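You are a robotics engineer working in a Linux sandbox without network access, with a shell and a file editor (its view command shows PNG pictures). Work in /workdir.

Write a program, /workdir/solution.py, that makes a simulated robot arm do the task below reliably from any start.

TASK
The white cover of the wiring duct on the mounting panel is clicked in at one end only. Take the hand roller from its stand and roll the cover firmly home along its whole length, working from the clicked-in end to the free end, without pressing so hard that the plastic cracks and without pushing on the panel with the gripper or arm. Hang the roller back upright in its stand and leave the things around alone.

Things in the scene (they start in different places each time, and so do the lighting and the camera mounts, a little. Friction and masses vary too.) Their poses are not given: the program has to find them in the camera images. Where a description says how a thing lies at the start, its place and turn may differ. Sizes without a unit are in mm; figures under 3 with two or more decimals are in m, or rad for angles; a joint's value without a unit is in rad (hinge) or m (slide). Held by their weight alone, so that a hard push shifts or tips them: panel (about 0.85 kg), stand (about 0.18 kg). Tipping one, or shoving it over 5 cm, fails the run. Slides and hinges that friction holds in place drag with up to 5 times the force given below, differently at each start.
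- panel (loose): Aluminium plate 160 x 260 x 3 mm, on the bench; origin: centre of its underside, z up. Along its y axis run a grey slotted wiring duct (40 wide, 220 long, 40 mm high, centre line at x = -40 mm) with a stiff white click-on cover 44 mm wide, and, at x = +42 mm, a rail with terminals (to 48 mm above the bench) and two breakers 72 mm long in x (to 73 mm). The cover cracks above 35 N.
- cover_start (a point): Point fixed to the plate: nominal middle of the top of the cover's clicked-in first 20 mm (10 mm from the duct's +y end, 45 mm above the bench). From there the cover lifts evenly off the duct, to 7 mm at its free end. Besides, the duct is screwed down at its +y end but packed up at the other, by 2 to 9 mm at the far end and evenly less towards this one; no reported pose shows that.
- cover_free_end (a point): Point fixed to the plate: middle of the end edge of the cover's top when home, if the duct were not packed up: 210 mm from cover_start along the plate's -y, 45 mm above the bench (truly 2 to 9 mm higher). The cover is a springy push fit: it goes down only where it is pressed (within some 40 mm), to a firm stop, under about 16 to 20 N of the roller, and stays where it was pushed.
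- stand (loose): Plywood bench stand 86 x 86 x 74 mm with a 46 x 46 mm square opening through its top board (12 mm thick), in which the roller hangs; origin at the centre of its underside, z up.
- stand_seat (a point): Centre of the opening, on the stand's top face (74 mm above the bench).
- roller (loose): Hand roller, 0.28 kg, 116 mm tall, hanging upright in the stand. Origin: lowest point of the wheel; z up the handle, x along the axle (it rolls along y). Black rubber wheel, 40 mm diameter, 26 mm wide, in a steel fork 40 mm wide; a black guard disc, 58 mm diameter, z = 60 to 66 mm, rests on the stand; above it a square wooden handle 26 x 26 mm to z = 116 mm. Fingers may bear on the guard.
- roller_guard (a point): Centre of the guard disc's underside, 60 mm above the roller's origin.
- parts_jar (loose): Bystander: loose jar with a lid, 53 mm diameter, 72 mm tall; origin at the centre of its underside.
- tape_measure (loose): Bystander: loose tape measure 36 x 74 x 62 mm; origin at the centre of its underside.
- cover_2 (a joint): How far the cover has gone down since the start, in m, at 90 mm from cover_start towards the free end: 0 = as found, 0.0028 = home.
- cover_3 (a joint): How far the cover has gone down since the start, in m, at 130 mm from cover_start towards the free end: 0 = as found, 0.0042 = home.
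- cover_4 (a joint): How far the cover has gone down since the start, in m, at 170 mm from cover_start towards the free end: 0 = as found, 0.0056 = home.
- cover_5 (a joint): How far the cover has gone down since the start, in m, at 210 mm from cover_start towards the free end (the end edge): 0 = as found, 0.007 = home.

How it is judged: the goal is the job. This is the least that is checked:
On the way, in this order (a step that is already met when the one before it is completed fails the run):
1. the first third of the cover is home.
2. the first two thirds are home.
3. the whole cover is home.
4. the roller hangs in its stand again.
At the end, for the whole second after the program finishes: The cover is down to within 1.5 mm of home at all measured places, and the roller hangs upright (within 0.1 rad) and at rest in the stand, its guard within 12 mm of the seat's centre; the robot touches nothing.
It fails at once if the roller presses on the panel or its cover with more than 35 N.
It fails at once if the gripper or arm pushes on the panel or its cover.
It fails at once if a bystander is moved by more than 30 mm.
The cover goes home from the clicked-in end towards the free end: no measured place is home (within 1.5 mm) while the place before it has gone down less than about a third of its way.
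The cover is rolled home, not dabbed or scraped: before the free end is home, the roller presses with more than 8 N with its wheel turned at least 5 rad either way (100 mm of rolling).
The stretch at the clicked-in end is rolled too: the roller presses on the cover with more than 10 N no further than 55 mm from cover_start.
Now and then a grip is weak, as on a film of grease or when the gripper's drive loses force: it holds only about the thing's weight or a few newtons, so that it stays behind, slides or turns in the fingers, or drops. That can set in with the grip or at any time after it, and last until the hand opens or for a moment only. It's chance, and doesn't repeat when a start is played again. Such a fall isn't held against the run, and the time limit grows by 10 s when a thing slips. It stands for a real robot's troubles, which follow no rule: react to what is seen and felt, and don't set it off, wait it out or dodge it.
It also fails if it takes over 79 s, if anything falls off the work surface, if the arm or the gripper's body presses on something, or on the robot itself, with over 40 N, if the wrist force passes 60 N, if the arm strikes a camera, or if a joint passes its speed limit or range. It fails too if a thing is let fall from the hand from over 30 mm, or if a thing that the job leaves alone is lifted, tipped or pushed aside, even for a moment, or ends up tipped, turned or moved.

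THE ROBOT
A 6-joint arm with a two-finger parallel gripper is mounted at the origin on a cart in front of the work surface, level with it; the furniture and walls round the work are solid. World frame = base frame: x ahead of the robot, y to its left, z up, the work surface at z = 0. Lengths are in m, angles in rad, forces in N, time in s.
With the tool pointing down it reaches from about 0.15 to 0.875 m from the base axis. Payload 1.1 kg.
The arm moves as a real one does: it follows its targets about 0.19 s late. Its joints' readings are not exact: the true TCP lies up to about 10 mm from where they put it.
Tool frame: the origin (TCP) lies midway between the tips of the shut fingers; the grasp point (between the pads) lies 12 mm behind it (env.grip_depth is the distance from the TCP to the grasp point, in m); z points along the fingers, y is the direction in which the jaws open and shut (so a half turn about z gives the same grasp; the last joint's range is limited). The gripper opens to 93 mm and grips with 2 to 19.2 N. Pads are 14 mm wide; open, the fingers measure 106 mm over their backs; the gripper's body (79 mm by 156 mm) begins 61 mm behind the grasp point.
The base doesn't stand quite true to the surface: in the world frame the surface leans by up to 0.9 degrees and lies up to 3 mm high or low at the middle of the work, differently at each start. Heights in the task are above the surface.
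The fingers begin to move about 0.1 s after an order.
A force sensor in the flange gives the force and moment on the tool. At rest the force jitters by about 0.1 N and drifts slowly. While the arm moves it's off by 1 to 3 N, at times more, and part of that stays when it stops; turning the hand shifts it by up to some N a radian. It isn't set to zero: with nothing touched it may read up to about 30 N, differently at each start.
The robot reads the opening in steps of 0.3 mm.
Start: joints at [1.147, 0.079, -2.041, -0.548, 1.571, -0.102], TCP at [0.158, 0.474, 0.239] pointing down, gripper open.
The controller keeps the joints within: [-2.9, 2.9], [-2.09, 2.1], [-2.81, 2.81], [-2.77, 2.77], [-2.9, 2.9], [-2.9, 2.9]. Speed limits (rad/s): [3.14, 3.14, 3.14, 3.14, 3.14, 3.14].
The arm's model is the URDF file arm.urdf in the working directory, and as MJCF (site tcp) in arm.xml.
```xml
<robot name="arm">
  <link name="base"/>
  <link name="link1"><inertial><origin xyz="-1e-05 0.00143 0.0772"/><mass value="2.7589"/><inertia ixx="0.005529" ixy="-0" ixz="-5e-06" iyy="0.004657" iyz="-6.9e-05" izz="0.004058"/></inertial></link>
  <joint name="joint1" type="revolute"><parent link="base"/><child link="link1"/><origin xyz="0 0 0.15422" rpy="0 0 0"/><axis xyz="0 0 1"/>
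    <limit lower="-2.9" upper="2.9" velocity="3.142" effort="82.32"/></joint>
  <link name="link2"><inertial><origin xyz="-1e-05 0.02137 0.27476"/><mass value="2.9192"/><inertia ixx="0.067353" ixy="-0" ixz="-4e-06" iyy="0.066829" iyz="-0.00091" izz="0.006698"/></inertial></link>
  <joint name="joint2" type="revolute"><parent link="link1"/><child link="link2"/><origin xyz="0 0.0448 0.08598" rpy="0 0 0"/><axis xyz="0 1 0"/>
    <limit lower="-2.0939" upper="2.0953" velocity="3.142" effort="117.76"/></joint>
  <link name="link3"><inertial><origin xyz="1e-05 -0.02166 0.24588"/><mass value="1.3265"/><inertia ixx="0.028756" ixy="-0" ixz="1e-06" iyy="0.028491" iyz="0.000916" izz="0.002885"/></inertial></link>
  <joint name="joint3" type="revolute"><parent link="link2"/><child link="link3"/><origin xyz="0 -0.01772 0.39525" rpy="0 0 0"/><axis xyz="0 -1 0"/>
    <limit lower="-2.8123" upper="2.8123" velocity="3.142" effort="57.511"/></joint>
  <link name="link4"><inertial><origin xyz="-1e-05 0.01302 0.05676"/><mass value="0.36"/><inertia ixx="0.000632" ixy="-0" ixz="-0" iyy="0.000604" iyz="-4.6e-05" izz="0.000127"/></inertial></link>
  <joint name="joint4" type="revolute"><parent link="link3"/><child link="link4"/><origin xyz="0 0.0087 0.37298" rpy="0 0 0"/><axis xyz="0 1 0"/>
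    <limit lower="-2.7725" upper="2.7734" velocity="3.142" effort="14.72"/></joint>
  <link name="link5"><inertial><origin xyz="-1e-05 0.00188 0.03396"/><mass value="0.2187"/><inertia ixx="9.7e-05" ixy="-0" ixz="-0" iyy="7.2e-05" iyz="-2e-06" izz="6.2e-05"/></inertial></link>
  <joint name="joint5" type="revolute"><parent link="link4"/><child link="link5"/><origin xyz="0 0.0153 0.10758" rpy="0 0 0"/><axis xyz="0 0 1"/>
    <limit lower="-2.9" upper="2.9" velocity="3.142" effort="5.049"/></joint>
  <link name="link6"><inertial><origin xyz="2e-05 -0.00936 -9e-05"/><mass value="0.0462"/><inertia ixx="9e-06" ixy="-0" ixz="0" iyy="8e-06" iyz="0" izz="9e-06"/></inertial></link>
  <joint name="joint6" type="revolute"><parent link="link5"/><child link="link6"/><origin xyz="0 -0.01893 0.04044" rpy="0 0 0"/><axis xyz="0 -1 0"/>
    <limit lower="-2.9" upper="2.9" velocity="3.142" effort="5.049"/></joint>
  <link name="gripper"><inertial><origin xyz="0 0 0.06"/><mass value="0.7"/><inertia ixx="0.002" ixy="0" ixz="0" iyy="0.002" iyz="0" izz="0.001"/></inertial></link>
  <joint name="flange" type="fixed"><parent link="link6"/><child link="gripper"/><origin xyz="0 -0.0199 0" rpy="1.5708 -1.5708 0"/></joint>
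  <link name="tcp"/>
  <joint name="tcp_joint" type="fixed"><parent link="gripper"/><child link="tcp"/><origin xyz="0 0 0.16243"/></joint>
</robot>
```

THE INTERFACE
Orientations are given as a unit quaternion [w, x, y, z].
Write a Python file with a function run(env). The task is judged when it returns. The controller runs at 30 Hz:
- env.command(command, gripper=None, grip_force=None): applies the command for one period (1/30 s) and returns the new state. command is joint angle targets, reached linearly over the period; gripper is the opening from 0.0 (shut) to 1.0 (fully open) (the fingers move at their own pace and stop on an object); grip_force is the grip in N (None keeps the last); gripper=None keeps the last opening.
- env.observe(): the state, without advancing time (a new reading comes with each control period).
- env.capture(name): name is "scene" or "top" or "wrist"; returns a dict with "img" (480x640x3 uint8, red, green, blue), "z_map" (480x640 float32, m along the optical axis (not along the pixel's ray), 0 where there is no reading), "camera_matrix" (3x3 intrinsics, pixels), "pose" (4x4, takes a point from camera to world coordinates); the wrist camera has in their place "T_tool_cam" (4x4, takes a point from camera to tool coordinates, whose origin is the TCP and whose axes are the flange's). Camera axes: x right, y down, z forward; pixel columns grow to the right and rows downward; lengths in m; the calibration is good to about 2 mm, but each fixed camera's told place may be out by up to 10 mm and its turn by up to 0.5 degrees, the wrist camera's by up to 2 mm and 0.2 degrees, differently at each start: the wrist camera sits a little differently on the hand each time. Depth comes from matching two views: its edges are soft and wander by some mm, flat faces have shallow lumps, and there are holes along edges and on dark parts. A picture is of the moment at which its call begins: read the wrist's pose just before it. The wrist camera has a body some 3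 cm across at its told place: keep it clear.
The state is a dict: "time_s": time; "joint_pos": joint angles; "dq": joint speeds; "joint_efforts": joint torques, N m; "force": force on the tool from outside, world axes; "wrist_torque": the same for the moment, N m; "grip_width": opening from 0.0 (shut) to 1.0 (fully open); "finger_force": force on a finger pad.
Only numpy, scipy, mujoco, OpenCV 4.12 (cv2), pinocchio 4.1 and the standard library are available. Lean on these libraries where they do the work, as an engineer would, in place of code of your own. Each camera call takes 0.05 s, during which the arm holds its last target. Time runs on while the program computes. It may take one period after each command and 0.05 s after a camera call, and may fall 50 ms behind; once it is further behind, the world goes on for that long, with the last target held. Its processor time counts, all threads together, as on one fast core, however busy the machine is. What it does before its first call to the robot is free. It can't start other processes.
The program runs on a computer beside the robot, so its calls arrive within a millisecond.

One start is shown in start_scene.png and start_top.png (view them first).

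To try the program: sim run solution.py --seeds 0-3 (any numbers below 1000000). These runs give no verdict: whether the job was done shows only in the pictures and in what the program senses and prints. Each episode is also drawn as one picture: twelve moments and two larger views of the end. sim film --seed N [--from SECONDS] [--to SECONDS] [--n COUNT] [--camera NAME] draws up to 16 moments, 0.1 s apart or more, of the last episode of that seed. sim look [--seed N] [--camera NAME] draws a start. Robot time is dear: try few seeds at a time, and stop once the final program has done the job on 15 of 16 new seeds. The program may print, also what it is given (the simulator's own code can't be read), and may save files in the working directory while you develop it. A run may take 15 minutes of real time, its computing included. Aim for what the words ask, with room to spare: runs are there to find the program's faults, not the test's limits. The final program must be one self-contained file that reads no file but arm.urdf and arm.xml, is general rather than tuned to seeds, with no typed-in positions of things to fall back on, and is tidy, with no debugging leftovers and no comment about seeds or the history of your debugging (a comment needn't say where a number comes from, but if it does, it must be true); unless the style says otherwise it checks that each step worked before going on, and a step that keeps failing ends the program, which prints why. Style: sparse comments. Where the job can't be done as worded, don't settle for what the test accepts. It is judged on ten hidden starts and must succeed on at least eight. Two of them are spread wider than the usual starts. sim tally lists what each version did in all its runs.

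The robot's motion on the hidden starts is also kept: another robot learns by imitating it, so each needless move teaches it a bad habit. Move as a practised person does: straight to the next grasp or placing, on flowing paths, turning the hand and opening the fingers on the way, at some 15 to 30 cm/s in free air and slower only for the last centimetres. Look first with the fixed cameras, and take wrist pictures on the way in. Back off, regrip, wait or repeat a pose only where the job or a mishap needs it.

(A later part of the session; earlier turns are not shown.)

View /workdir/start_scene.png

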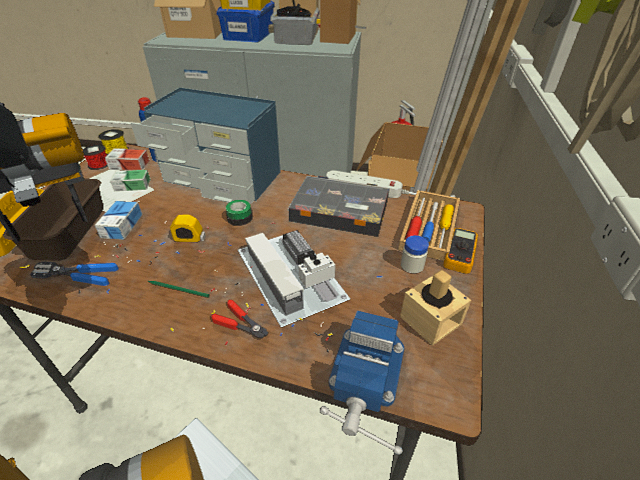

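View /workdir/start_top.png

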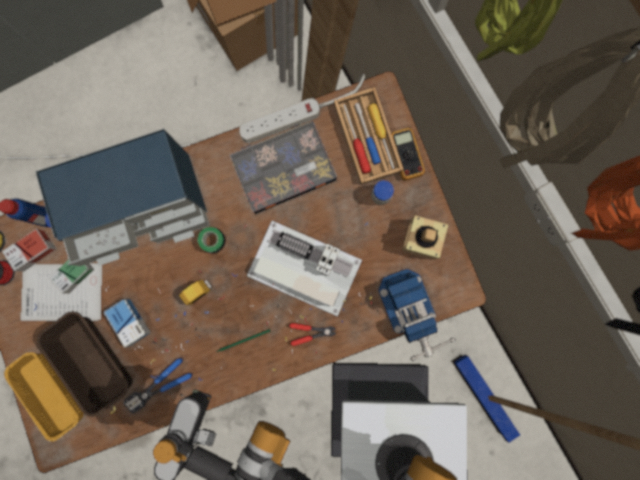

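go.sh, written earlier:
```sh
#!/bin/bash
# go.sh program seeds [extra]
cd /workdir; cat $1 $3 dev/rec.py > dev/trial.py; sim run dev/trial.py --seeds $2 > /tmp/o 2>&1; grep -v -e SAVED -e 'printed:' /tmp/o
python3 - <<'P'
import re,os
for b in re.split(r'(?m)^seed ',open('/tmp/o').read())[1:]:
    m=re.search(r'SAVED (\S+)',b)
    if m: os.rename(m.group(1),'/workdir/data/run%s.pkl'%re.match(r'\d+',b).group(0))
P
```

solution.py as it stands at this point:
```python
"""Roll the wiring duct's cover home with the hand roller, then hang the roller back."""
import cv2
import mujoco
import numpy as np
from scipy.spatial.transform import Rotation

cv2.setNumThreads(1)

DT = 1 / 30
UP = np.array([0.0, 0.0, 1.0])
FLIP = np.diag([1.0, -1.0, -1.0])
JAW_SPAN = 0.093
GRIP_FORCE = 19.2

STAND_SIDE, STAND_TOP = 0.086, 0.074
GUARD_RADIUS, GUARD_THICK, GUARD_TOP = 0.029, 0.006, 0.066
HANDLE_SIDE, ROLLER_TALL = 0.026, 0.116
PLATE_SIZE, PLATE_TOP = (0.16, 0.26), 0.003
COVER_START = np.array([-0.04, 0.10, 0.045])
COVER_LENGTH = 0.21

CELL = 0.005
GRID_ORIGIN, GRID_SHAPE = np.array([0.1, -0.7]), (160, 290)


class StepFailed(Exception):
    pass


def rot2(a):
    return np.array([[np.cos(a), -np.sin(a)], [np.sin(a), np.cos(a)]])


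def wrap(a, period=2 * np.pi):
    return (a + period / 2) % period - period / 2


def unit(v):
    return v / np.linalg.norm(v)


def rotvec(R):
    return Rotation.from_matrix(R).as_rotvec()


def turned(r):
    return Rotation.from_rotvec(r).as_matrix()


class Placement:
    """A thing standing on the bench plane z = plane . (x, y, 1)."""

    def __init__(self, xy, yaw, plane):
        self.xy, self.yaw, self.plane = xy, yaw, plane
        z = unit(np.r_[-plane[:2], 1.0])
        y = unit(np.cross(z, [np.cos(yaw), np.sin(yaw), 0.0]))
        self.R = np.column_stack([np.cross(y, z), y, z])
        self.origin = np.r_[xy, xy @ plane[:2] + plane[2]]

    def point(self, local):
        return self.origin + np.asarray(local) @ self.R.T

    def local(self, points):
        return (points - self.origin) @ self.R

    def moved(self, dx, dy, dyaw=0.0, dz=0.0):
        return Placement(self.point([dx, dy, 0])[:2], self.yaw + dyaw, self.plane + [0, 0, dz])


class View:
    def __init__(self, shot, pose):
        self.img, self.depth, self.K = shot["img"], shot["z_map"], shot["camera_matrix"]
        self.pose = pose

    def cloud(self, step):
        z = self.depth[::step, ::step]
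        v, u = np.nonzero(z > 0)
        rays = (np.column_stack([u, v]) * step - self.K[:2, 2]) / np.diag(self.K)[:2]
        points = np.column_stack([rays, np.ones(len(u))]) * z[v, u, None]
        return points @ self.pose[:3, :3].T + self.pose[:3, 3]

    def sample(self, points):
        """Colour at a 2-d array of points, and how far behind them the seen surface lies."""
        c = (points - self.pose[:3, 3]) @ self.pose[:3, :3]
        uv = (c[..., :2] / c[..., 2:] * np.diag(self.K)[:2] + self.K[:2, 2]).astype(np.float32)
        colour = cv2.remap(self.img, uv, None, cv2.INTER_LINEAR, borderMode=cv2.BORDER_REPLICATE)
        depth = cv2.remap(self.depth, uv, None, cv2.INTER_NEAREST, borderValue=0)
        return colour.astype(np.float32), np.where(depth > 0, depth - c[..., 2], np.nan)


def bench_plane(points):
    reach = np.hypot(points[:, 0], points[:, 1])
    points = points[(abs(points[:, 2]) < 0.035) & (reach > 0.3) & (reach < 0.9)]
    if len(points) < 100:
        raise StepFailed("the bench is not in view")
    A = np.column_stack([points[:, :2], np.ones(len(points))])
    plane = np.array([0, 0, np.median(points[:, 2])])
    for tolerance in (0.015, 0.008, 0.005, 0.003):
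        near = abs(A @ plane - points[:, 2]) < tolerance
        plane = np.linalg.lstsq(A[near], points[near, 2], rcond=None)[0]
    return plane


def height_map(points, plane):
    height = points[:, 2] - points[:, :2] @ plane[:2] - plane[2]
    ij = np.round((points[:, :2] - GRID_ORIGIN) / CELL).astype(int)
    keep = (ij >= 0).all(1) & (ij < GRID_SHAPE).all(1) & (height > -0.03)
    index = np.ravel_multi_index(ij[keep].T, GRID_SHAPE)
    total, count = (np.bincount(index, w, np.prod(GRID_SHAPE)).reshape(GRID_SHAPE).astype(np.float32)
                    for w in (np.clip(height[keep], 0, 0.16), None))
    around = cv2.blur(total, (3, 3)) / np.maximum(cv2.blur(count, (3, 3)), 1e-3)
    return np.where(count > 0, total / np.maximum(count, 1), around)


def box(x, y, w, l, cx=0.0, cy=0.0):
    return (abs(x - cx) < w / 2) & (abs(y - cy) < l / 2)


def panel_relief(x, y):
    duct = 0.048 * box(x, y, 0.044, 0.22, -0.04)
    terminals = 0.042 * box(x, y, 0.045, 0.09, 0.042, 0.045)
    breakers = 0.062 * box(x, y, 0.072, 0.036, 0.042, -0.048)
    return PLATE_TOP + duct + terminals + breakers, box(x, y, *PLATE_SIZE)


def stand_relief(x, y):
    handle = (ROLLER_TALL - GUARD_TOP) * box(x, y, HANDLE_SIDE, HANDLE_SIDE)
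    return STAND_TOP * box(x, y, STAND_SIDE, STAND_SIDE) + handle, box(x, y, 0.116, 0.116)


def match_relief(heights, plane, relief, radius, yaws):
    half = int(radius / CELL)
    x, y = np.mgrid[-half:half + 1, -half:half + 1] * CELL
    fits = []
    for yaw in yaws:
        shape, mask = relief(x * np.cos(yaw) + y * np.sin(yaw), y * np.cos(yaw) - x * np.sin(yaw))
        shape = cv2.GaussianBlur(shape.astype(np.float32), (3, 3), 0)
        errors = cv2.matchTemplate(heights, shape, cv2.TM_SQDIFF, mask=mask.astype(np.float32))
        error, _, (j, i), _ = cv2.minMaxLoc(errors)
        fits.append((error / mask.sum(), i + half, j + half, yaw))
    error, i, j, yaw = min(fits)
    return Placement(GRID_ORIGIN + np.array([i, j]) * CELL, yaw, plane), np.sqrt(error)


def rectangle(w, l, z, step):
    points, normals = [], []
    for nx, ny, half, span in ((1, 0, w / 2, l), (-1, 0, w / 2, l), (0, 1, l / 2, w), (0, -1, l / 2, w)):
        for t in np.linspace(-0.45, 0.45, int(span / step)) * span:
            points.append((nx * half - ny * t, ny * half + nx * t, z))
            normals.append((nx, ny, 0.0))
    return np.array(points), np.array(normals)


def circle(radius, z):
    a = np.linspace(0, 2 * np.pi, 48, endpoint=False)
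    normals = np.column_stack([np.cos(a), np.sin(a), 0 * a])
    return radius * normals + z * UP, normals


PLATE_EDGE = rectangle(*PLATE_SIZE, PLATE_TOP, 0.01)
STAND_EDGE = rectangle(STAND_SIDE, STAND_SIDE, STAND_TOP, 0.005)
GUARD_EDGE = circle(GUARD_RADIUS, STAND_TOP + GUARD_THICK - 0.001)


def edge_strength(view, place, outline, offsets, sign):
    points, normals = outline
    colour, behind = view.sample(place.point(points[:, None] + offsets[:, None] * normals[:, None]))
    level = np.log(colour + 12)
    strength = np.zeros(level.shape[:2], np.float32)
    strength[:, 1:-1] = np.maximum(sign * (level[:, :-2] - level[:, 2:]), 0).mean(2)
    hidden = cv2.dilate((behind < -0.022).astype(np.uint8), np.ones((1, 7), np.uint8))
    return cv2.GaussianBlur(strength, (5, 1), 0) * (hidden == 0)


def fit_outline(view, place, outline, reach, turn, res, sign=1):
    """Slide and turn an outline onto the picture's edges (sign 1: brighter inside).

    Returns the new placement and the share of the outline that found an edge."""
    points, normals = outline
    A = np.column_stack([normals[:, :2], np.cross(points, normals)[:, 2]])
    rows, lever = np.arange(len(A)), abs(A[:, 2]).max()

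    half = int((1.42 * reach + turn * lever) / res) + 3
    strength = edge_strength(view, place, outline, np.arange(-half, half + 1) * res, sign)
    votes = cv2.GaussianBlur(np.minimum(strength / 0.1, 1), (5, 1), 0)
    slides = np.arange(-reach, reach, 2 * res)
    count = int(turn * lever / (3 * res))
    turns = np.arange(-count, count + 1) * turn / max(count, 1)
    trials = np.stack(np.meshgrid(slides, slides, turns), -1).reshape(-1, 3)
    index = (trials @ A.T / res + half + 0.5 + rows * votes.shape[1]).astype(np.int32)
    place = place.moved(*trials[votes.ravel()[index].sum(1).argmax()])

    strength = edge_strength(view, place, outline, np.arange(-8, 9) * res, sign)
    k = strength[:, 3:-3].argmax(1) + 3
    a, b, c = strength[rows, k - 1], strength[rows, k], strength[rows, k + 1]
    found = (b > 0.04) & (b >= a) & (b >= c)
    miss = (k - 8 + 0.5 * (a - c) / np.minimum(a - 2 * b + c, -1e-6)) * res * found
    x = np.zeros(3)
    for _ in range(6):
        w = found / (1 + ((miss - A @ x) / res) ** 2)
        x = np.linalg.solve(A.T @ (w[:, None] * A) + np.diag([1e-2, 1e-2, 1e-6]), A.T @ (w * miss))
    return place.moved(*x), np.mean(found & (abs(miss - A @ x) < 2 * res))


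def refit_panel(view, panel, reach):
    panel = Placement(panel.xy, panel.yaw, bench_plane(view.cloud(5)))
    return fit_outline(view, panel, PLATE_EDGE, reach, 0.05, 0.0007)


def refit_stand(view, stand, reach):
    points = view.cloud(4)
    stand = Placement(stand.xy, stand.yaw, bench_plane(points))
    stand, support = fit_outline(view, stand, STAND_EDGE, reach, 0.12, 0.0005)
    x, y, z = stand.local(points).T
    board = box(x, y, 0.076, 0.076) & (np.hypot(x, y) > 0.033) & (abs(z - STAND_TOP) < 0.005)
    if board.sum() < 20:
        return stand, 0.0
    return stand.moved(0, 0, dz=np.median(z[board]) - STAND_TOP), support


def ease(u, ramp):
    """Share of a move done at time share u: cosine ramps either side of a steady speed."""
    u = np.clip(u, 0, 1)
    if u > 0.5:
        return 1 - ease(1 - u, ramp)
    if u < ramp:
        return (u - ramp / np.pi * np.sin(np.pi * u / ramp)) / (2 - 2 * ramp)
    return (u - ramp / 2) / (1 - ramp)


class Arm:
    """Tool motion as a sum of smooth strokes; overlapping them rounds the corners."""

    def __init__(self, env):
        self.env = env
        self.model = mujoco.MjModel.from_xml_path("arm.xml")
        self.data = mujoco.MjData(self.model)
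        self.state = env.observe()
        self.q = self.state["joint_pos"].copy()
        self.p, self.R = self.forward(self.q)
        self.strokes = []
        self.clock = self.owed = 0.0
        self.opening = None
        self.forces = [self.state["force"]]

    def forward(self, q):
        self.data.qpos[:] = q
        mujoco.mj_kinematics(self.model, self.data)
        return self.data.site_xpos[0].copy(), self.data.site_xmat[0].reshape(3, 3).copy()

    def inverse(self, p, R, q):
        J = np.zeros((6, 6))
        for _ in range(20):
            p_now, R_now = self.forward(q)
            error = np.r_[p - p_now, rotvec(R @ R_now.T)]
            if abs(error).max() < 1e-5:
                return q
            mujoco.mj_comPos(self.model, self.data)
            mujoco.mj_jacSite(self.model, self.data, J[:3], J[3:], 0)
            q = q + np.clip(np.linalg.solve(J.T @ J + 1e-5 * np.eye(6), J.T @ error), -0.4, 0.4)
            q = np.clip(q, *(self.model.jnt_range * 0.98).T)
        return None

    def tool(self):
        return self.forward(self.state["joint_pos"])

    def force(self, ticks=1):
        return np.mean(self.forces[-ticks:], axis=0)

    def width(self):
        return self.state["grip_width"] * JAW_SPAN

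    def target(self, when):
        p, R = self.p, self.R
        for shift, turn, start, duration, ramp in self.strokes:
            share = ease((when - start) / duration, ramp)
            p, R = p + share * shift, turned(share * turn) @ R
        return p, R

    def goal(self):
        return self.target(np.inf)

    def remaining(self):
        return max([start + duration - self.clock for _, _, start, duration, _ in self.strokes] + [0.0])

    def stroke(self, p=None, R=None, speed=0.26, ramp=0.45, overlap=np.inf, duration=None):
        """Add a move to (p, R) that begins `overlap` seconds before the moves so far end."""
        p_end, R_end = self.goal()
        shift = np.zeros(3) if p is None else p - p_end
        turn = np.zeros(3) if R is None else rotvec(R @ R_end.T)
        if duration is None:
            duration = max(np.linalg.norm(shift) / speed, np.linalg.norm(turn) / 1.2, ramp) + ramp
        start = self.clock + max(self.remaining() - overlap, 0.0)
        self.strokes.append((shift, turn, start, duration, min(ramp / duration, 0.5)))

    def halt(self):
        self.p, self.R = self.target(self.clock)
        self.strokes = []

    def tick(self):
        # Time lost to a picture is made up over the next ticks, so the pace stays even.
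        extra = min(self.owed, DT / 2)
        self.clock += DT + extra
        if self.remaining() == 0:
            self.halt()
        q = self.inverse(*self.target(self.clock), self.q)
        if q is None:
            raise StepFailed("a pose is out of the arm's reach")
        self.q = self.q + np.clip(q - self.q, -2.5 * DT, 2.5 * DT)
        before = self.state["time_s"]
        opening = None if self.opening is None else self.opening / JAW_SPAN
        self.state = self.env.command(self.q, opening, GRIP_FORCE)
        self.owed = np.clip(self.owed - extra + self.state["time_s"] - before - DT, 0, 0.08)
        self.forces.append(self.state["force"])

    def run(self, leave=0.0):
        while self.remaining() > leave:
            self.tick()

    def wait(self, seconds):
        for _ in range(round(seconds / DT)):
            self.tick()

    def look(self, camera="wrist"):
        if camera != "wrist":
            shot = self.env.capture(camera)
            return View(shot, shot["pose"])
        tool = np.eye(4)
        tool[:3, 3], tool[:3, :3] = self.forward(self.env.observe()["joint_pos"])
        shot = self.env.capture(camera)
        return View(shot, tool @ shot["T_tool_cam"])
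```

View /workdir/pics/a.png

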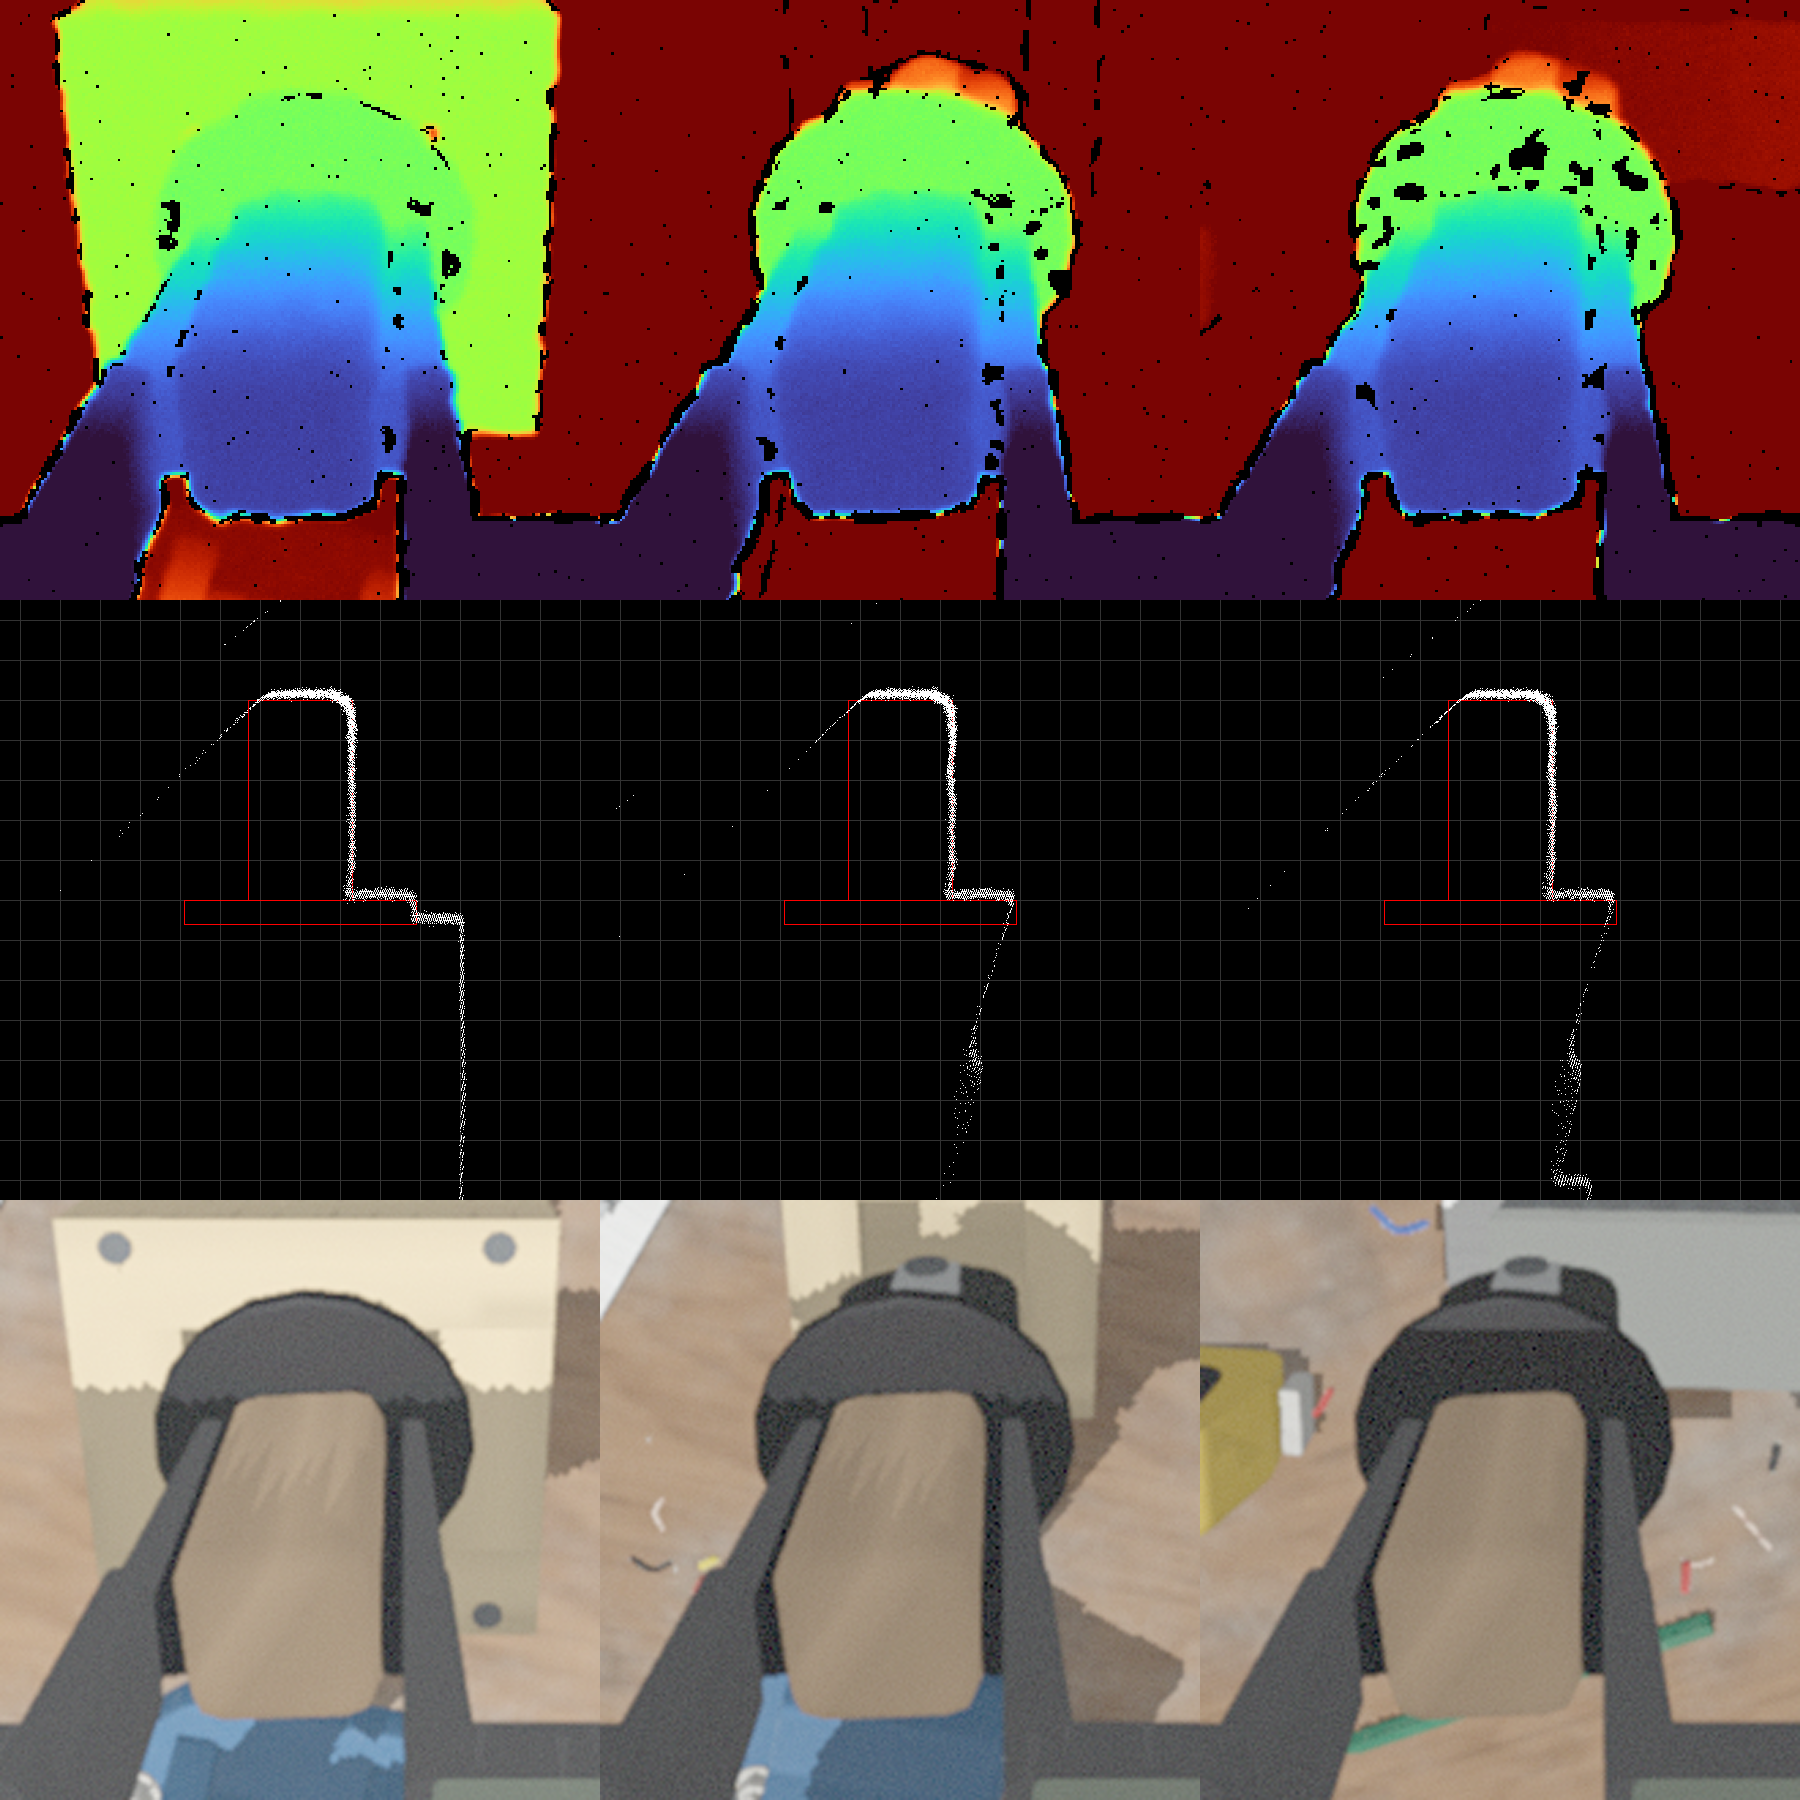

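```bash
cd /workdir; cat > dev/job1.py <<'E'


def find_things(top, scene):
    points = top.cloud(1)
    plane = bench_plane(points[::7])
    heights = height_map(points, plane)
    panel, panel_error = match_relief(heights, plane, panel_relief, 0.155, np.radians(np.arange(-180, 180, 6)))
    stand, stand_error = match_relief(heights, plane, stand_relief, 0.085, np.radians(np.arange(-45, 45, 9)))
    if panel_error > 0.015 or stand_error > 0.024:
        raise StepFailed("the panel or the stand is not to be seen")
    panel, _ = fit_outline(top, panel, PLATE_EDGE, 0.012, 0.1, 0.001)
    stand, _ = fit_outline(top, stand, STAND_EDGE, 0.012, 0.25, 0.001)
    return heights, panel, along_axle(scene, stand)


def along_axle(scene, stand):
    """Turn the stand's frame so that its closed sides, which face the axle's ends, are at +-x."""
    seen = Placement(stand.xy, stand.yaw, bench_plane(scene.cloud(5)))
    seen, _ = fit_outline(scene, seen, STAND_EDGE, 0.024, 0.0, 0.001)
    y, z = np.mgrid[-0.018:0.018:9j, 0.025:0.05:7j]
    side = np.dstack([np.full_like(y, STAND_SIDE / 2), y, z])
    sight = unit(scene.pose[:3, 3] - seen.origin)
    vote = 0.0
    for quarter in range(4):
        face = seen.moved(0, 0, quarter * np.pi / 2)
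        _, behind = scene.sample(face.point(side))
        closed = np.sum(abs(behind) < 0.014) - np.sum(behind > 0.02)
        vote += (-1) ** quarter * closed * max(face.R[:, 0] @ sight, 0)
        print('  face',quarter,round(face.R[:, 0] @ sight,2),closed,np.nanmedian(behind).round(3))
    yaw = stand.yaw + (0 if vote >= 0 else np.pi / 2)
    return Placement(stand.xy, wrap(yaw, np.pi), stand.plane)


def profile_distance(x, z):
    """Distance to the roller's side profile: handle top, handle face and guard top (z = 0)."""
    half, top = HANDLE_SIDE / 2, ROLLER_TALL - GUARD_TOP
    return np.minimum.reduce([np.hypot(x - np.clip(x, -half, half), z - top),
                              np.hypot(x - half, z - np.clip(z, 0, top)),
                              np.hypot(x - np.clip(x, half, GUARD_RADIUS), z)])


class Hold:
    """The roller's pose in the tool frame, measured in a wrist picture."""

    def __init__(self, view):
        points = view.relative(view.in_tool).cloud(2) @ FLIP
        points = points[box(points[:, 0], points[:, 1], 0.1, 0.014) & (abs(points[:, 2]) < 0.065)]
        if len(points) < 60:
            raise Slipped("the roller is not in the hand")
        xz = points[np.linspace(0, len(points) - 1, 150).astype(int)][:, ::2]

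        def distance(pose, xz=xz):
            x, z, tilt = (pose[..., i, None] for i in range(3))
            dx, dz = xz[:, 0] - x, xz[:, 1] - z
            return profile_distance(np.cos(tilt) * dx - np.sin(tilt) * dz, np.sin(tilt) * dx + np.cos(tilt) * dz)

        pose = np.zeros(3)
        if np.median(distance(pose)) > 0.003:
            trials = np.mgrid[-0.024:0.025:0.004, -0.04:0.005:0.004, -0.6:0.61:0.1].reshape(3, -1).T
            pose = trials[np.minimum(distance(trials, xz[::4]), 0.006).sum(1).argmin()]
        for scale in (0.003, 0.0007):
            pose = least_squares(distance, pose, loss="cauchy", f_scale=scale, x_scale=[1, 1, 30], max_nfev=12).x
        self.fit = np.mean(distance(pose) < 0.0015)
        if self.fit < 0.5:
            raise Slipped("the roller is not in the hand")
        self.tilt, self.slide = pose[2], -pose[1]
        self.R = FLIP @ turned([0, self.tilt, 0])
        self.origin = FLIP @ [pose[0], 0, pose[1]] - GUARD_TOP * self.R[:, 2]
        to_roller = np.eye(4)
        to_roller[:3, :3], to_roller[:3, 3] = self.R.T, -self.R.T @ self.origin
        self.view = view.relative(to_roller @ view.in_tool)
        level = Placement(np.zeros(2), 0.0, np.array([0, 0, GUARD_TOP - STAND_TOP - GUARD_THICK]))
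        guard, support = fit_outline(self.view, level, GUARD_EDGE, 0.004, 0, 0.0005, -1)
        if support > 0.2:
            self.origin = self.origin + guard.xy[1] * self.R[:, 1]
        print('  hold',(self.origin*1e3).round(1),'tilt %.3f slide %.4f fit %.2f'%(self.tilt,self.slide,self.fit),guard.xy.round(4),round(support,2))

    def tool_pose(self, wheel, R):
        """Tool pose that puts the wheel's lowest point at `wheel` with the roller turned to R."""
        return wheel - R @ self.R.T @ self.origin, R @ self.R.T


def cover_heights(view, panel):
    """Height of the cover above the bench at COVER_PLACES (nan where hidden)."""
    x, y, z = panel.local(view.cloud(2)).T
    on_top = (abs(x - COVER_START[0]) < 0.016) & (z > 0.038) & (z < 0.068)
    along, z = COVER_START[1] - y[on_top], z[on_top]
    patches = [z[abs(along - place) < 0.007] for place in COVER_PLACES]
    return np.array([np.median(p) if len(p) > 15 else np.nan for p in patches])

COVER_PLACES=np.array([0.0,0.04,0.08,0.12,0.16,0.198])
PRESS=25.5
class Slipped(StepFailed):
    pass

class Job:
    def __init__(self, env):
        self.arm = Arm(env)
        self.heights, self.panel, self.stand = find_things(self.arm.look("top"), self.arm.look("scene"))
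        self.hold = None

    def clearance(self, a, b):
        """Height of the tallest thing near the straight way from a to b, the roller excepted."""
        cells = GRID_ORIGIN + np.moveaxis(np.indices(GRID_SHAPE), 0, -1) * CELL
        way = (b - a)[:2]
        share = np.clip((cells - a[:2]) @ way / (way @ way + 1e-9), 0, 1)
        near = np.linalg.norm(cells - a[:2] - share[..., None] * way, axis=2) < 0.045
        near &= np.linalg.norm(cells - self.stand.xy, axis=2) > 0.045
        return np.max(self.heights[near], initial=STAND_TOP)

    def see_stand(self, view, reach):
        stand, support = refit_stand(view, self.stand, reach)
        print('  stand',(self.stand.local(stand.origin)*1e3).round(1),round(stand.yaw,3),round(support,2))
        if support > 0.3:
            self.stand = stand
        return support > 0.3

    def see_panel(self, view, reach):
        panel, support = refit_panel(view, self.panel, reach)
        print('  panel',(self.panel.local(panel.origin)*1e3).round(1),round(panel.yaw,3),round(support,2),(cover_heights(view,panel)*1e3).round(1))
        if support > 0.3:
            self.panel = panel
        return support > 0.3

    def feel(self, limit, check=None):
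        """Run the planned strokes until something pushes back; then stop pushing."""
        arm = self.arm
        zero = arm.force(6)
        spare = 0.3
        while spare > 0:
            arm.tick()
            if (arm.force(2) - zero)[2] > limit:
                arm.halt()
                arm.p = np.r_[arm.p[:2], arm.tool()[0][2] - 0.0003]
                return True
            spare -= DT * (arm.remaining() == 0)
        return False

    def take(self):
        arm = self.arm
        seat = STAND_TOP + GUARD_THICK
        arm.opening = 0.055
        arm.stroke(self.stand.point((seat + 0.095) * UP), self.stand.R @ FLIP, speed=0.28, ramp=0.6)
        arm.run(leave=0.4)
        self.see_stand(arm.look(), 0.028)
        arm.stroke(self.stand.point((seat + 0.095) * UP), self.stand.R @ FLIP, duration=0.5)
        arm.stroke(self.stand.point((seat + 0.005) * UP), speed=0.15, ramp=0.55, overlap=0.35)
        arm.run(leave=0.8)
        view = arm.look()
        if not self.see_stand(view, 0.01):
            raise StepFailed("the wrist camera does not find the stand")
        guard, support = fit_outline(view, self.stand, GUARD_EDGE, 0.007, 0, 0.0005, -1)
        print('  guard',(self.stand.local(guard.origin)*1e3).round(1),support, guard.local(arm.tool()[0]).round(4))
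        arm.stroke(guard.point((seat + 0.005) * UP), guard.R @ FLIP, duration=0.45)
        arm.run(leave=0.3)
        arm.opening = 0.035
        arm.stroke(guard.point((seat - 0.007) * UP), speed=0.012, ramp=0.2, overlap=0.2)
        arm.wait(0.35)
        touched = self.feel(2.5)
        print('touch',touched,guard.local(arm.tool()[0]).round(4),arm.state['time_s'])
        arm.opening = 0.0
        arm.wait(0.3)
        print(arm.width(),arm.state['finger_force'])

    def carry(self):
        arm = self.arm
        start = COVER_START + [0, -0.004, 0]
        level = self.clearance(self.stand.origin, self.panel.point(start)) + 0.02
        p = arm.goal()[0]
        arm.stroke(p + (level - 0.014) * self.stand.R[:, 2], speed=0.15, ramp=0.55)
        over = np.r_[start[:2], level + GUARD_TOP]
        arm.stroke(self.panel.point(over), self.panel.R @ FLIP, overlap=0.25)
        arm.run(leave=0.9)
        view = arm.look()
        self.hold = Hold(view)
        self.see_panel(view, 0.025)
        arm.stroke(*self.hold.tool_pose(self.panel.point(np.r_[start[:2], level]), self.panel.R), duration=0.7)
        arm.stroke(self.hold.tool_pose(self.panel.point(start + 0.007 * UP), self.panel.R)[0], speed=0.12, overlap=0.45)
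        arm.run(leave=0.45)
        view = arm.look()
        self.hold = Hold(view)
        self.see_panel(view, 0.008)
        self.before = cover_heights(view, self.panel)
        arm.stroke(*self.hold.tool_pose(self.panel.point(start + 0.007 * UP), self.panel.R), duration=0.4)
        arm.run(leave=0.15)

    def wheel(self):
        p, R = self.arm.tool()
        return p + R @ self.hold.origin

    def roll(self):
        arm, panel = self.arm, self.panel
        seen = np.isfinite(self.before)
        slope = np.polyfit(COVER_PLACES[seen], self.before[seen], 1)[0] - 0.007 / COVER_LENGTH
        print('slope',slope)
        arm.stroke(arm.goal()[0] - 0.016 * panel.R[:, 2], speed=0.014, ramp=0.2, overlap=0.2)
        arm.wait(0.35)
        zero = arm.force(6)
        while (arm.force(2) - zero)[2] < 3:
            if arm.remaining() == 0:
                raise StepFailed("the roller does not meet the cover")
            arm.tick()
        arm.halt()
        print('contact',panel.local(self.wheel()).round(4),arm.state['time_s'])
        speed, rolling, dwell = 0.0, False, 0.0
        while dwell < 0.25:
            press = (arm.force(2) - zero) @ panel.R[:, 2]
            x, y, z = panel.local(self.wheel()) - COVER_START
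            left = COVER_LENGTH - 0.007 + y
            rolling |= press > 0.8 * PRESS
            wanted = np.clip(2.2 * (left - 0.2 * speed), 0, 0.05) if rolling else 0.0
            speed += np.clip(wanted - speed, -0.3 * DT, 0.12 * DT)
            sink = np.clip(0.0006 * (PRESS - press), -0.02, 0.01)
            arm.p = arm.p + panel.R @ [-1.5 * x, -speed, slope * speed - sink] * DT
            arm.tick()
            if len(arm.forces)%4==0: print('   %.2f F %.1f x %.1f s %.1f z %.1f'%(arm.state['time_s'],press,x*1e3,-y*1e3,z*1e3),((arm.force(2)-zero)@panel.R)[:2].round(1),rotvec(panel.R.T@arm.tool()[1]@arm.R.T@panel.R).round(3))
            dwell += DT * (left < 0.003)

    def hang(self):
        arm = self.arm
        level = self.clearance(self.wheel(), self.stand.origin) + 0.02
        here = self.panel.local(self.wheel())
        arm.stroke(self.hold.tool_pose(self.panel.point(np.r_[here[:2], level]), self.panel.R)[0], speed=0.15, ramp=0.55)
        arm.stroke(*self.hold.tool_pose(self.stand.point(level * UP), self.stand.R), overlap=0.4)
        arm.run(leave=arm.strokes[-1][3]-0.65)
        view = arm.look()
        self.hold = Hold(view)
        self.see_panel(view, 0.008)
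        print('drop',((self.before-cover_heights(view,self.panel))*1e3).round(1))
        arm.stroke(*self.hold.tool_pose(self.stand.point((STAND_TOP + 0.008) * UP), self.stand.R), speed=.1,overlap=0.3)
        arm.run(leave=0.4)
        view = arm.look()
        self.hold = Hold(view)
        self.see_stand(view, 0.012)
        rest = STAND_TOP + GUARD_THICK - GUARD_TOP
        arm.stroke(*self.hold.tool_pose(self.stand.point((STAND_TOP + 0.008) * UP), self.stand.R), duration=0.35)
        arm.stroke(self.hold.tool_pose(self.stand.point((rest + 0.004) * UP), self.stand.R)[0], speed=0.055, ramp=0.5, overlap=0.3)
        arm.stroke(self.hold.tool_pose(self.stand.point((rest - 0.005) * UP), self.stand.R)[0], speed=0.012, ramp=0.2, overlap=0.25)
        arm.wait(.2)
        print('hang',self.feel(4.5),self.stand.local(self.wheel()).round(4),arm.state['time_s'])
        arm.opening = 0.05
        arm.wait(0.25)
        arm.stroke(self.stand.point(0.17 * UP), speed=0.18)
        arm.run()
        view = arm.look()
        self.see_stand(view, 0.01)
        guard, support = fit_outline(view, self.stand, GUARD_EDGE, 0.01, 0, 0.0005, -1)
        print('  guard',(self.stand.local(guard.origin)*1e3).round(1),support)


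def run(env):
    job = Job(env)
    job.take(); job.carry(); job.roll(); job.hang()
E
python3 - <<'E'
s=open('dev/base.py').read()
s=s.replace("from scipy.spatial","from scipy.optimize import least_squares\nfrom scipy.spatial")
s=s.replace('''        self.pose = pose

''','''        self.shot, self.pose, self.in_tool = shot, pose, shot.get("T_tool_cam")

    def relative(self, pose):
        return View(self.shot, pose)

''')
open('dev/base.py','w').write(s)
E
cat dev/base.py dev/job1.py > dev/v1sol.py; dev/go.sh dev/v1sol.py 0-1
```

```text
seed 0: ran (21.72 s, 0.23 s of it while the program computed)
  peaks (forces smoothed over 0.04 s; joint_speed as a share of its limit): {'wrist_N': 27.65, 'joint_speed': 0.38}
      face 0 -0.71 0 -0.069
      face 1 0.06 -61 0.049
      face 2 0.71 63 0.001
      face 3 -0.06 0 -0.043
      stand [ 1.6 -2.   4.4] 0.61 0.76
      stand [-1.  -0.6  0. ] 0.608 0.78
      guard [ 1.3  1.2 -0. ] 0.5208333333333334 [-0.0017  0.0021  0.1708]
    touch True [ 0.0004 -0.0003  0.0779] 4.6
    0.026034407216494845 21.91247648850549
      hold [-0.   1.8 64.6] tilt -0.000 slide -0.0014 fit 0.93 [ 0.0004 -0.0018] 0.54
      panel [ 2.3 -1.2  4.6] 0.008 0.51 [45.1 47.9 50.7 53.6 56.5  nan]
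      hold [ 0.4  1.9 64.7] tilt -0.005 slide -0.0013 fit 0.87 [ 0.0004 -0.0019] 0.44
      panel [-1.4  3.4 -1.1] 0.008 0.56 [45.2 48.1 50.5 53.5 56.4 59.4]
    slope 0.03786230101968275
    contact [-0.0396  0.0968  0.0447] 8.7
       8.77 F 5.7 x 0.5 s 3.0 z -0.3 [-1.8 -0.1] [ 0.004 -0.003  0.   ]
       8.90 F 10.9 x 1.0 s 1.8 z -0.5 [-4.  -0.1] [ 0.007 -0.005  0.001]
       9.03 F 14.7 x 1.4 s 0.7 z -0.6 [-5.2 -0.6] [ 0.009 -0.007  0.002]
       9.17 F 16.4 x 1.8 s -0.1 z -0.7 [-5.5 -0.4] [ 0.011 -0.009  0.002]
       9.30 F 17.6 x 2.1 s -0.7 z -0.7 [-5.4 -0.3] [ 0.012 -0.01   0.002]
       9.43 F 18.5 x 2.3 s -1.2 z -0.8 [-5.5 -0.3] [ 0.014 -0.011  0.002]
       9.57 F 19.3 x 2.3 s -1.6 z -0.8 [-5.3 -0.3] [ 0.015 -0.013  0.002]
       9.70 F 20.5 x 2.2 s -1.9 z -0.9 [-5.6 -0.6] [ 0.015 -0.014  0.002]
       9.83 F 21.4 x 2.2 s -2.1 z -0.9 [-5.3 -0.4] [ 0.016 -0.015  0.002]
       9.97 F 24.8 x 2.2 s -2.2 z -1.0 [-5.3  0.2] [ 0.018 -0.016  0.003]
       10.10 F 23.5 x 1.8 s -0.8 z -0.9 [-3.1  2.1] [ 0.019 -0.018  0.004]
       10.23 F 23.3 x 1.8 s 3.8 z -0.7 [-2.8  2.6] [ 0.019 -0.018  0.004]
       10.37 F 24.3 x 2.0 s 10.9 z -0.8 [-2.1  0.4] [ 0.016 -0.019  0.003]
       10.50 F 22.4 x 2.1 s 17.2 z -0.6 [-0.5  3. ] [ 0.017 -0.02   0.003]
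       10.63 F 22.9 x 2.2 s 23.8 z -0.3 [0.5 2. ] [ 0.017 -0.021  0.003]
       10.77 F 23.1 x 2.3 s 30.5 z 0.0 [0.3 2.4] [ 0.018 -0.023  0.003]
       10.90 F 22.5 x 2.4 s 37.0 z 0.3 [1.8 3.8] [ 0.019 -0.024  0.003]
       11.03 F 20.1 x 2.3 s 42.7 z 0.7 [3.2 4.8] [ 0.02  -0.025  0.003]
       11.17 F 24.5 x 2.8 s 50.7 z 1.0 [1.2 1.3] [ 0.017 -0.027  0.002]
       11.30 F 23.8 x 2.8 s 57.4 z 1.2 [2.2 2.6] [ 0.017 -0.028  0.002]
       11.43 F 23.7 x 2.8 s 64.0 z 1.5 [3.9 2.8] [ 0.017 -0.029  0.002]
       11.57 F 22.9 x 2.8 s 70.7 z 1.8 [4.8 3.8] [ 0.018 -0.03   0.001]
       11.70 F 22.3 x 2.5 s 76.1 z 2.3 [6.1 5.9] [ 0.021 -0.031  0.002]
       11.83 F 22.2 x 2.4 s 82.7 z 2.6 [6.4 5.3] [ 0.02  -0.032  0.002]
       11.97 F 25.8 x 2.8 s 91.0 z 2.8 [6.5 1.9] [ 0.016 -0.034  0.001]
       12.10 F 24.5 x 2.6 s 97.5 z 3.0 [6.3 3.1] [ 0.017 -0.035  0.001]
       12.23 F 25.0 x 2.3 s 104.1 z 3.3 [6.5 3.8] [ 0.017 -0.035  0.001]
       12.37 F 24.1 x 1.9 s 109.7 z 3.8 [7.3 7.3] [ 0.021 -0.035  0.002]
       12.50 F 23.8 x 1.6 s 115.8 z 4.1 [7.4 7.7] [ 0.021 -0.036  0.002]
       12.63 F 24.8 x 1.4 s 122.4 z 4.4 [7.1 6.6] [ 0.021 -0.037  0.002]
       12.77 F 28.4 x 1.7 s 130.8 z 4.6 [5.6 2.4] [ 0.016 -0.038  0.001]
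       12.90 F 27.4 x 1.5 s 137.5 z 4.8 [6.3 3.7] [ 0.017 -0.038  0.001]
       13.03 F 26.4 x 1.2 s 143.7 z 5.2 [7.6 5.4] [ 0.019 -0.038  0.002]
       13.17 F 24.9 x 0.8 s 149.2 z 5.6 [7.2 7.6] [ 0.021 -0.038  0.003]
       13.30 F 24.8 x 0.7 s 155.9 z 5.9 [7.1 7.1] [ 0.021 -0.038  0.003]
       13.43 F 26.3 x 0.6 s 162.7 z 6.2 [5.9 6.6] [ 0.02  -0.038  0.003]
       13.57 F 29.6 x 0.9 s 171.1 z 6.4 [4.9 3.3] [ 0.015 -0.039  0.002]
       13.70 F 27.6 x 0.7 s 177.6 z 6.7 [6.4 4.9] [ 0.017 -0.039  0.002]
       13.83 F 26.9 x 0.4 s 182.7 z 7.1 [6.4 6.9] [ 0.02  -0.038  0.003]
       13.97 F 26.1 x 0.2 s 187.5 z 7.4 [6.2 7.6] [ 0.019 -0.038  0.003]
       14.10 F 26.3 x 0.1 s 191.8 z 7.6 [6.6 7.7] [ 0.019 -0.038  0.003]
       14.23 F 26.6 x 0.1 s 195.1 z 7.7 [6.5 7. ] [ 0.019 -0.038  0.003]
       14.37 F 26.6 x 0.0 s 197.5 z 7.8 [6.3 6.6] [ 0.018 -0.038  0.003]
       14.50 F 26.2 x 0.0 s 199.3 z 7.9 [6.7 6.3] [ 0.018 -0.038  0.003]
       14.63 F 26.7 x -0.1 s 200.6 z 7.9 [6.4 5.9] [ 0.018 -0.038  0.003]
       14.77 F 26.1 x -0.1 s 201.4 z 8.0 [6.7 6. ] [ 0.018 -0.038  0.003]
      hold [ 4.2  1.8 64.4] tilt -0.060 slide -0.0014 fit 0.89 [ 0.0006 -0.0018] 0.54
      panel [-0.  -4.   1.5] -0.006 0.54 [45.  46.3 48.  49.3 50.8 53.4]
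    drop [0.2 1.7 2.6 4.2 5.6 6. ]
      hold [ 3.6  1.7 64.5] tilt -0.055 slide -0.0014 fit 0.89 [ 0.0008 -0.0017] 0.62
      stand [ 0.1  0.  -0.1] 0.607 0.68
    hang True [ 0.0007 -0.0005  0.0134] 19.1333
      stand [-0.2  0.1  0. ] 0.606 0.96
      guard [ 0.8 -0.1  0. ] 0.5416666666666666
seed 1: ran (22.11 s, 0.23 s of it while the program computed)
  peaks (forces smoothed over 0.04 s; joint_speed as a share of its limit): {'wrist_N': 26.79, 'joint_speed': 0.22}
      face 0 -0.61 0 -0.075
      face 1 0.02 1 -0.031
      face 2 0.61 63 0.001
      face 3 -0.02 5 -0.037
      stand [  8.4 -14.5  25. ] 0.257 1.0
      stand [-0.5 -0.9 -0.1] 0.255 0.85
      guard [-2.   1.1  0. ] 0.5833333333333334 [-0.0007  0.005   0.1662]
    touch True [ 0.0003 -0.0002  0.0777] 4.925
    0.026034407216494845 20.31190531143011
      hold [-1.1 -0.2 64.7] tilt 0.010 slide -0.0013 fit 0.91 [0.0007 0.0002] 0.6
      panel [  6.3 -17.8  23.9] 0.428 0.74 [44.2 46.2 48.6 51.  53.3 55.4]
      hold [ 0.  -0.2 64.8] tilt -0.001 slide -0.0012 fit 0.93 [0.0001 0.0002] 0.56
      panel [ 0.5  2.7 -1.1] 0.426 0.58 [44.9 47.1 49.1 51.6 53.4 55.9]
    slope 0.021308664608315042
    contact [-0.0394  0.0961  0.044 ] 9.3917
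       9.43 F 4.8 x 0.6 s 3.9 z -1.0 [-2.9  0.3] [ 0.001 -0.003  0.   ]
       9.56 F 11.7 x 1.8 s 3.6 z -1.1 [-4.8 -0. ] [ 0.001 -0.007  0.   ]
       9.69 F 16.1 x 2.9 s 3.4 z -1.2 [-5.8 -0. ] [ 0.001 -0.01   0.   ]
       9.82 F 18.8 x 3.5 s 3.3 z -1.2 [-6.7  0. ] [ 0.001 -0.013  0.   ]
       9.96 F 20.4 x 3.7 s 3.3 z -1.3 [-7.2  0.1] [ 0.002 -0.015  0.   ]
       10.09 F 22.1 x 3.8 s 3.2 z -1.3 [-7.   0.1] [ 0.002 -0.016  0.   ]
       10.22 F 25.1 x 3.8 s 3.2 z -1.4 [-6.9  0.7] [ 0.003 -0.018  0.002]
       10.36 F 24.9 x 3.6 s 4.7 z -1.3 [-5.2  1.4] [ 0.004 -0.019  0.003]
       10.49 F 22.0 x 3.2 s 10.0 z -1.4 [-1.9 -0.2] [ 0.001 -0.019  0.002]
       10.62 F 18.8 x 2.8 s 16.1 z -1.5 [-0.2  1.3] [ 0.003 -0.02   0.003]
       10.76 F 19.1 x 2.7 s 22.6 z -1.4 [-0.4  1.7] [ 0.003 -0.022  0.003]
       10.89 F 20.8 x 2.6 s 29.2 z -1.2 [0.2 2.3] [ 0.003 -0.023  0.003]
       11.03 F 21.9 x 2.6 s 35.8 z -1.1 [-0.   2.1] [ 0.003 -0.024  0.003]
       11.16 F 22.3 x 2.6 s 40.9 z -0.9 [0.1 5.3] [ 0.007 -0.026  0.004]
       11.29 F 23.0 x 2.6 s 48.2 z -0.7 [0.7 1.4] [ 0.001 -0.027  0.003]
       11.43 F 22.0 x 2.4 s 56.4 z -0.6 [1.9 1.6] [ 0.001 -0.028  0.003]
       11.56 F 22.0 x 2.3 s 63.1 z -0.5 [1.8 1.6] [ 0.001 -0.028  0.003]
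       11.69 F 22.6 x 2.2 s 69.8 z -0.3 [1.6 1.8] [ 0.001 -0.029  0.003]
       11.82 F 23.7 x 2.1 s 75.3 z -0.1 [1.8 5.4] [ 0.006 -0.031  0.004]
       11.96 F 24.5 x 2.0 s 81.1 z 0.0 [2.6 5.3] [ 0.006 -0.031  0.004]
       12.09 F 24.2 x 1.9 s 88.9 z 0.3 [3.5 1.2] [-0.001 -0.032  0.003]
       12.22 F 23.1 x 1.6 s 97.2 z 0.3 [3.5 2.6] [-0.001 -0.032  0.003]
       12.36 F 23.6 x 1.5 s 103.9 z 0.5 [3.9 1.8] [-0.001 -0.033  0.003]
       12.49 F 24.9 x 1.5 s 109.9 z 0.6 [3.2 4.8] [ 0.003 -0.034  0.003]
       12.62 F 25.5 x 1.4 s 115.2 z 0.8 [3.9 6.6] [ 0.004 -0.034  0.004]
       12.76 F 26.1 x 1.2 s 121.7 z 1.0 [3.2 6. ] [ 0.004 -0.035  0.005]
       12.89 F 26.0 x 0.8 s 129.6 z 1.2 [5.3 1.4] [-0.003 -0.034  0.003]
       13.03 F 23.2 x 0.2 s 137.7 z 1.3 [5.6 1.7] [-0.002 -0.035  0.003]
       13.16 F 21.6 x -0.1 s 144.0 z 1.5 [6.  3.6] [-0.001 -0.035  0.003]
       13.29 F 23.1 x -0.1 s 149.0 z 1.7 [5.1 6.8] [ 0.003 -0.035  0.004]
       13.43 F 25.0 x -0.0 s 155.4 z 1.8 [3.4 6.4] [ 0.002 -0.036  0.004]
       13.56 F 26.0 x 0.0 s 162.2 z 1.9 [2.7 5.9] [ 0.002 -0.036  0.004]
       13.69 F 25.8 x -0.1 s 170.6 z 2.2 [3.6 1. ] [-0.006 -0.035  0.003]
       13.82 F 24.7 x -0.2 s 178.3 z 2.2 [3.7 3. ] [-0.004 -0.035  0.002]
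       13.96 F 26.2 x -0.1 s 183.3 z 2.4 [1.6 6.2] [-0.001 -0.036  0.003]
       14.09 F 28.1 x -0.0 s 187.3 z 2.5 [1.1 6.8] [-0.    -0.036  0.004]
       14.22 F 29.0 x -0.1 s 191.2 z 2.6 [1.4 6.4] [-0.    -0.035  0.004]
       14.36 F 27.7 x -0.2 s 194.5 z 2.7 [1.  6.6] [-0.    -0.035  0.004]
       14.49 F 25.8 x -0.3 s 197.0 z 2.8 [1.6 6.5] [-0.    -0.034  0.004]
       14.62 F 25.5 x -0.4 s 198.8 z 2.8 [2.2 6.1] [-0.    -0.034  0.004]
       14.76 F 25.7 x -0.4 s 200.1 z 2.9 [2.  5.9] [-0.001 -0.034  0.004]
       14.89 F 26.2 x -0.4 s 201.0 z 2.9 [1.8 5.7] [-0.001 -0.034  0.004]
      hold [-1.5 -0.3 64.6] tilt 0.014 slide -0.0014 fit 0.93 [0.0007 0.0003] 0.52
      panel [-2.  -4.2  0.7] 0.413 0.74 [ nan 45.  45.9 46.7 47.7 50. ]
    drop [nan 2.1 3.2 4.9 5.7 5.8]
      hold [-0.2 -0.5 64.8] tilt -0.001 slide -0.0012 fit 0.93 [0.0006 0.0005] 0.52
      stand [ 0.  -0.1 -0.1] 0.259 0.69
    hang True [ 0.0008 -0.0007  0.0129] 19.525
      stand [-0.   0.1  0. ] 0.257 0.76
      guard [ 0.3 -1.7 -0. ] 0.6041666666666666
seed 0 drawn, picture: /workdir/pics/film_20_0.png
seed 1 drawn, picture: /workdir/pics/film_20_1.png
2 run
```

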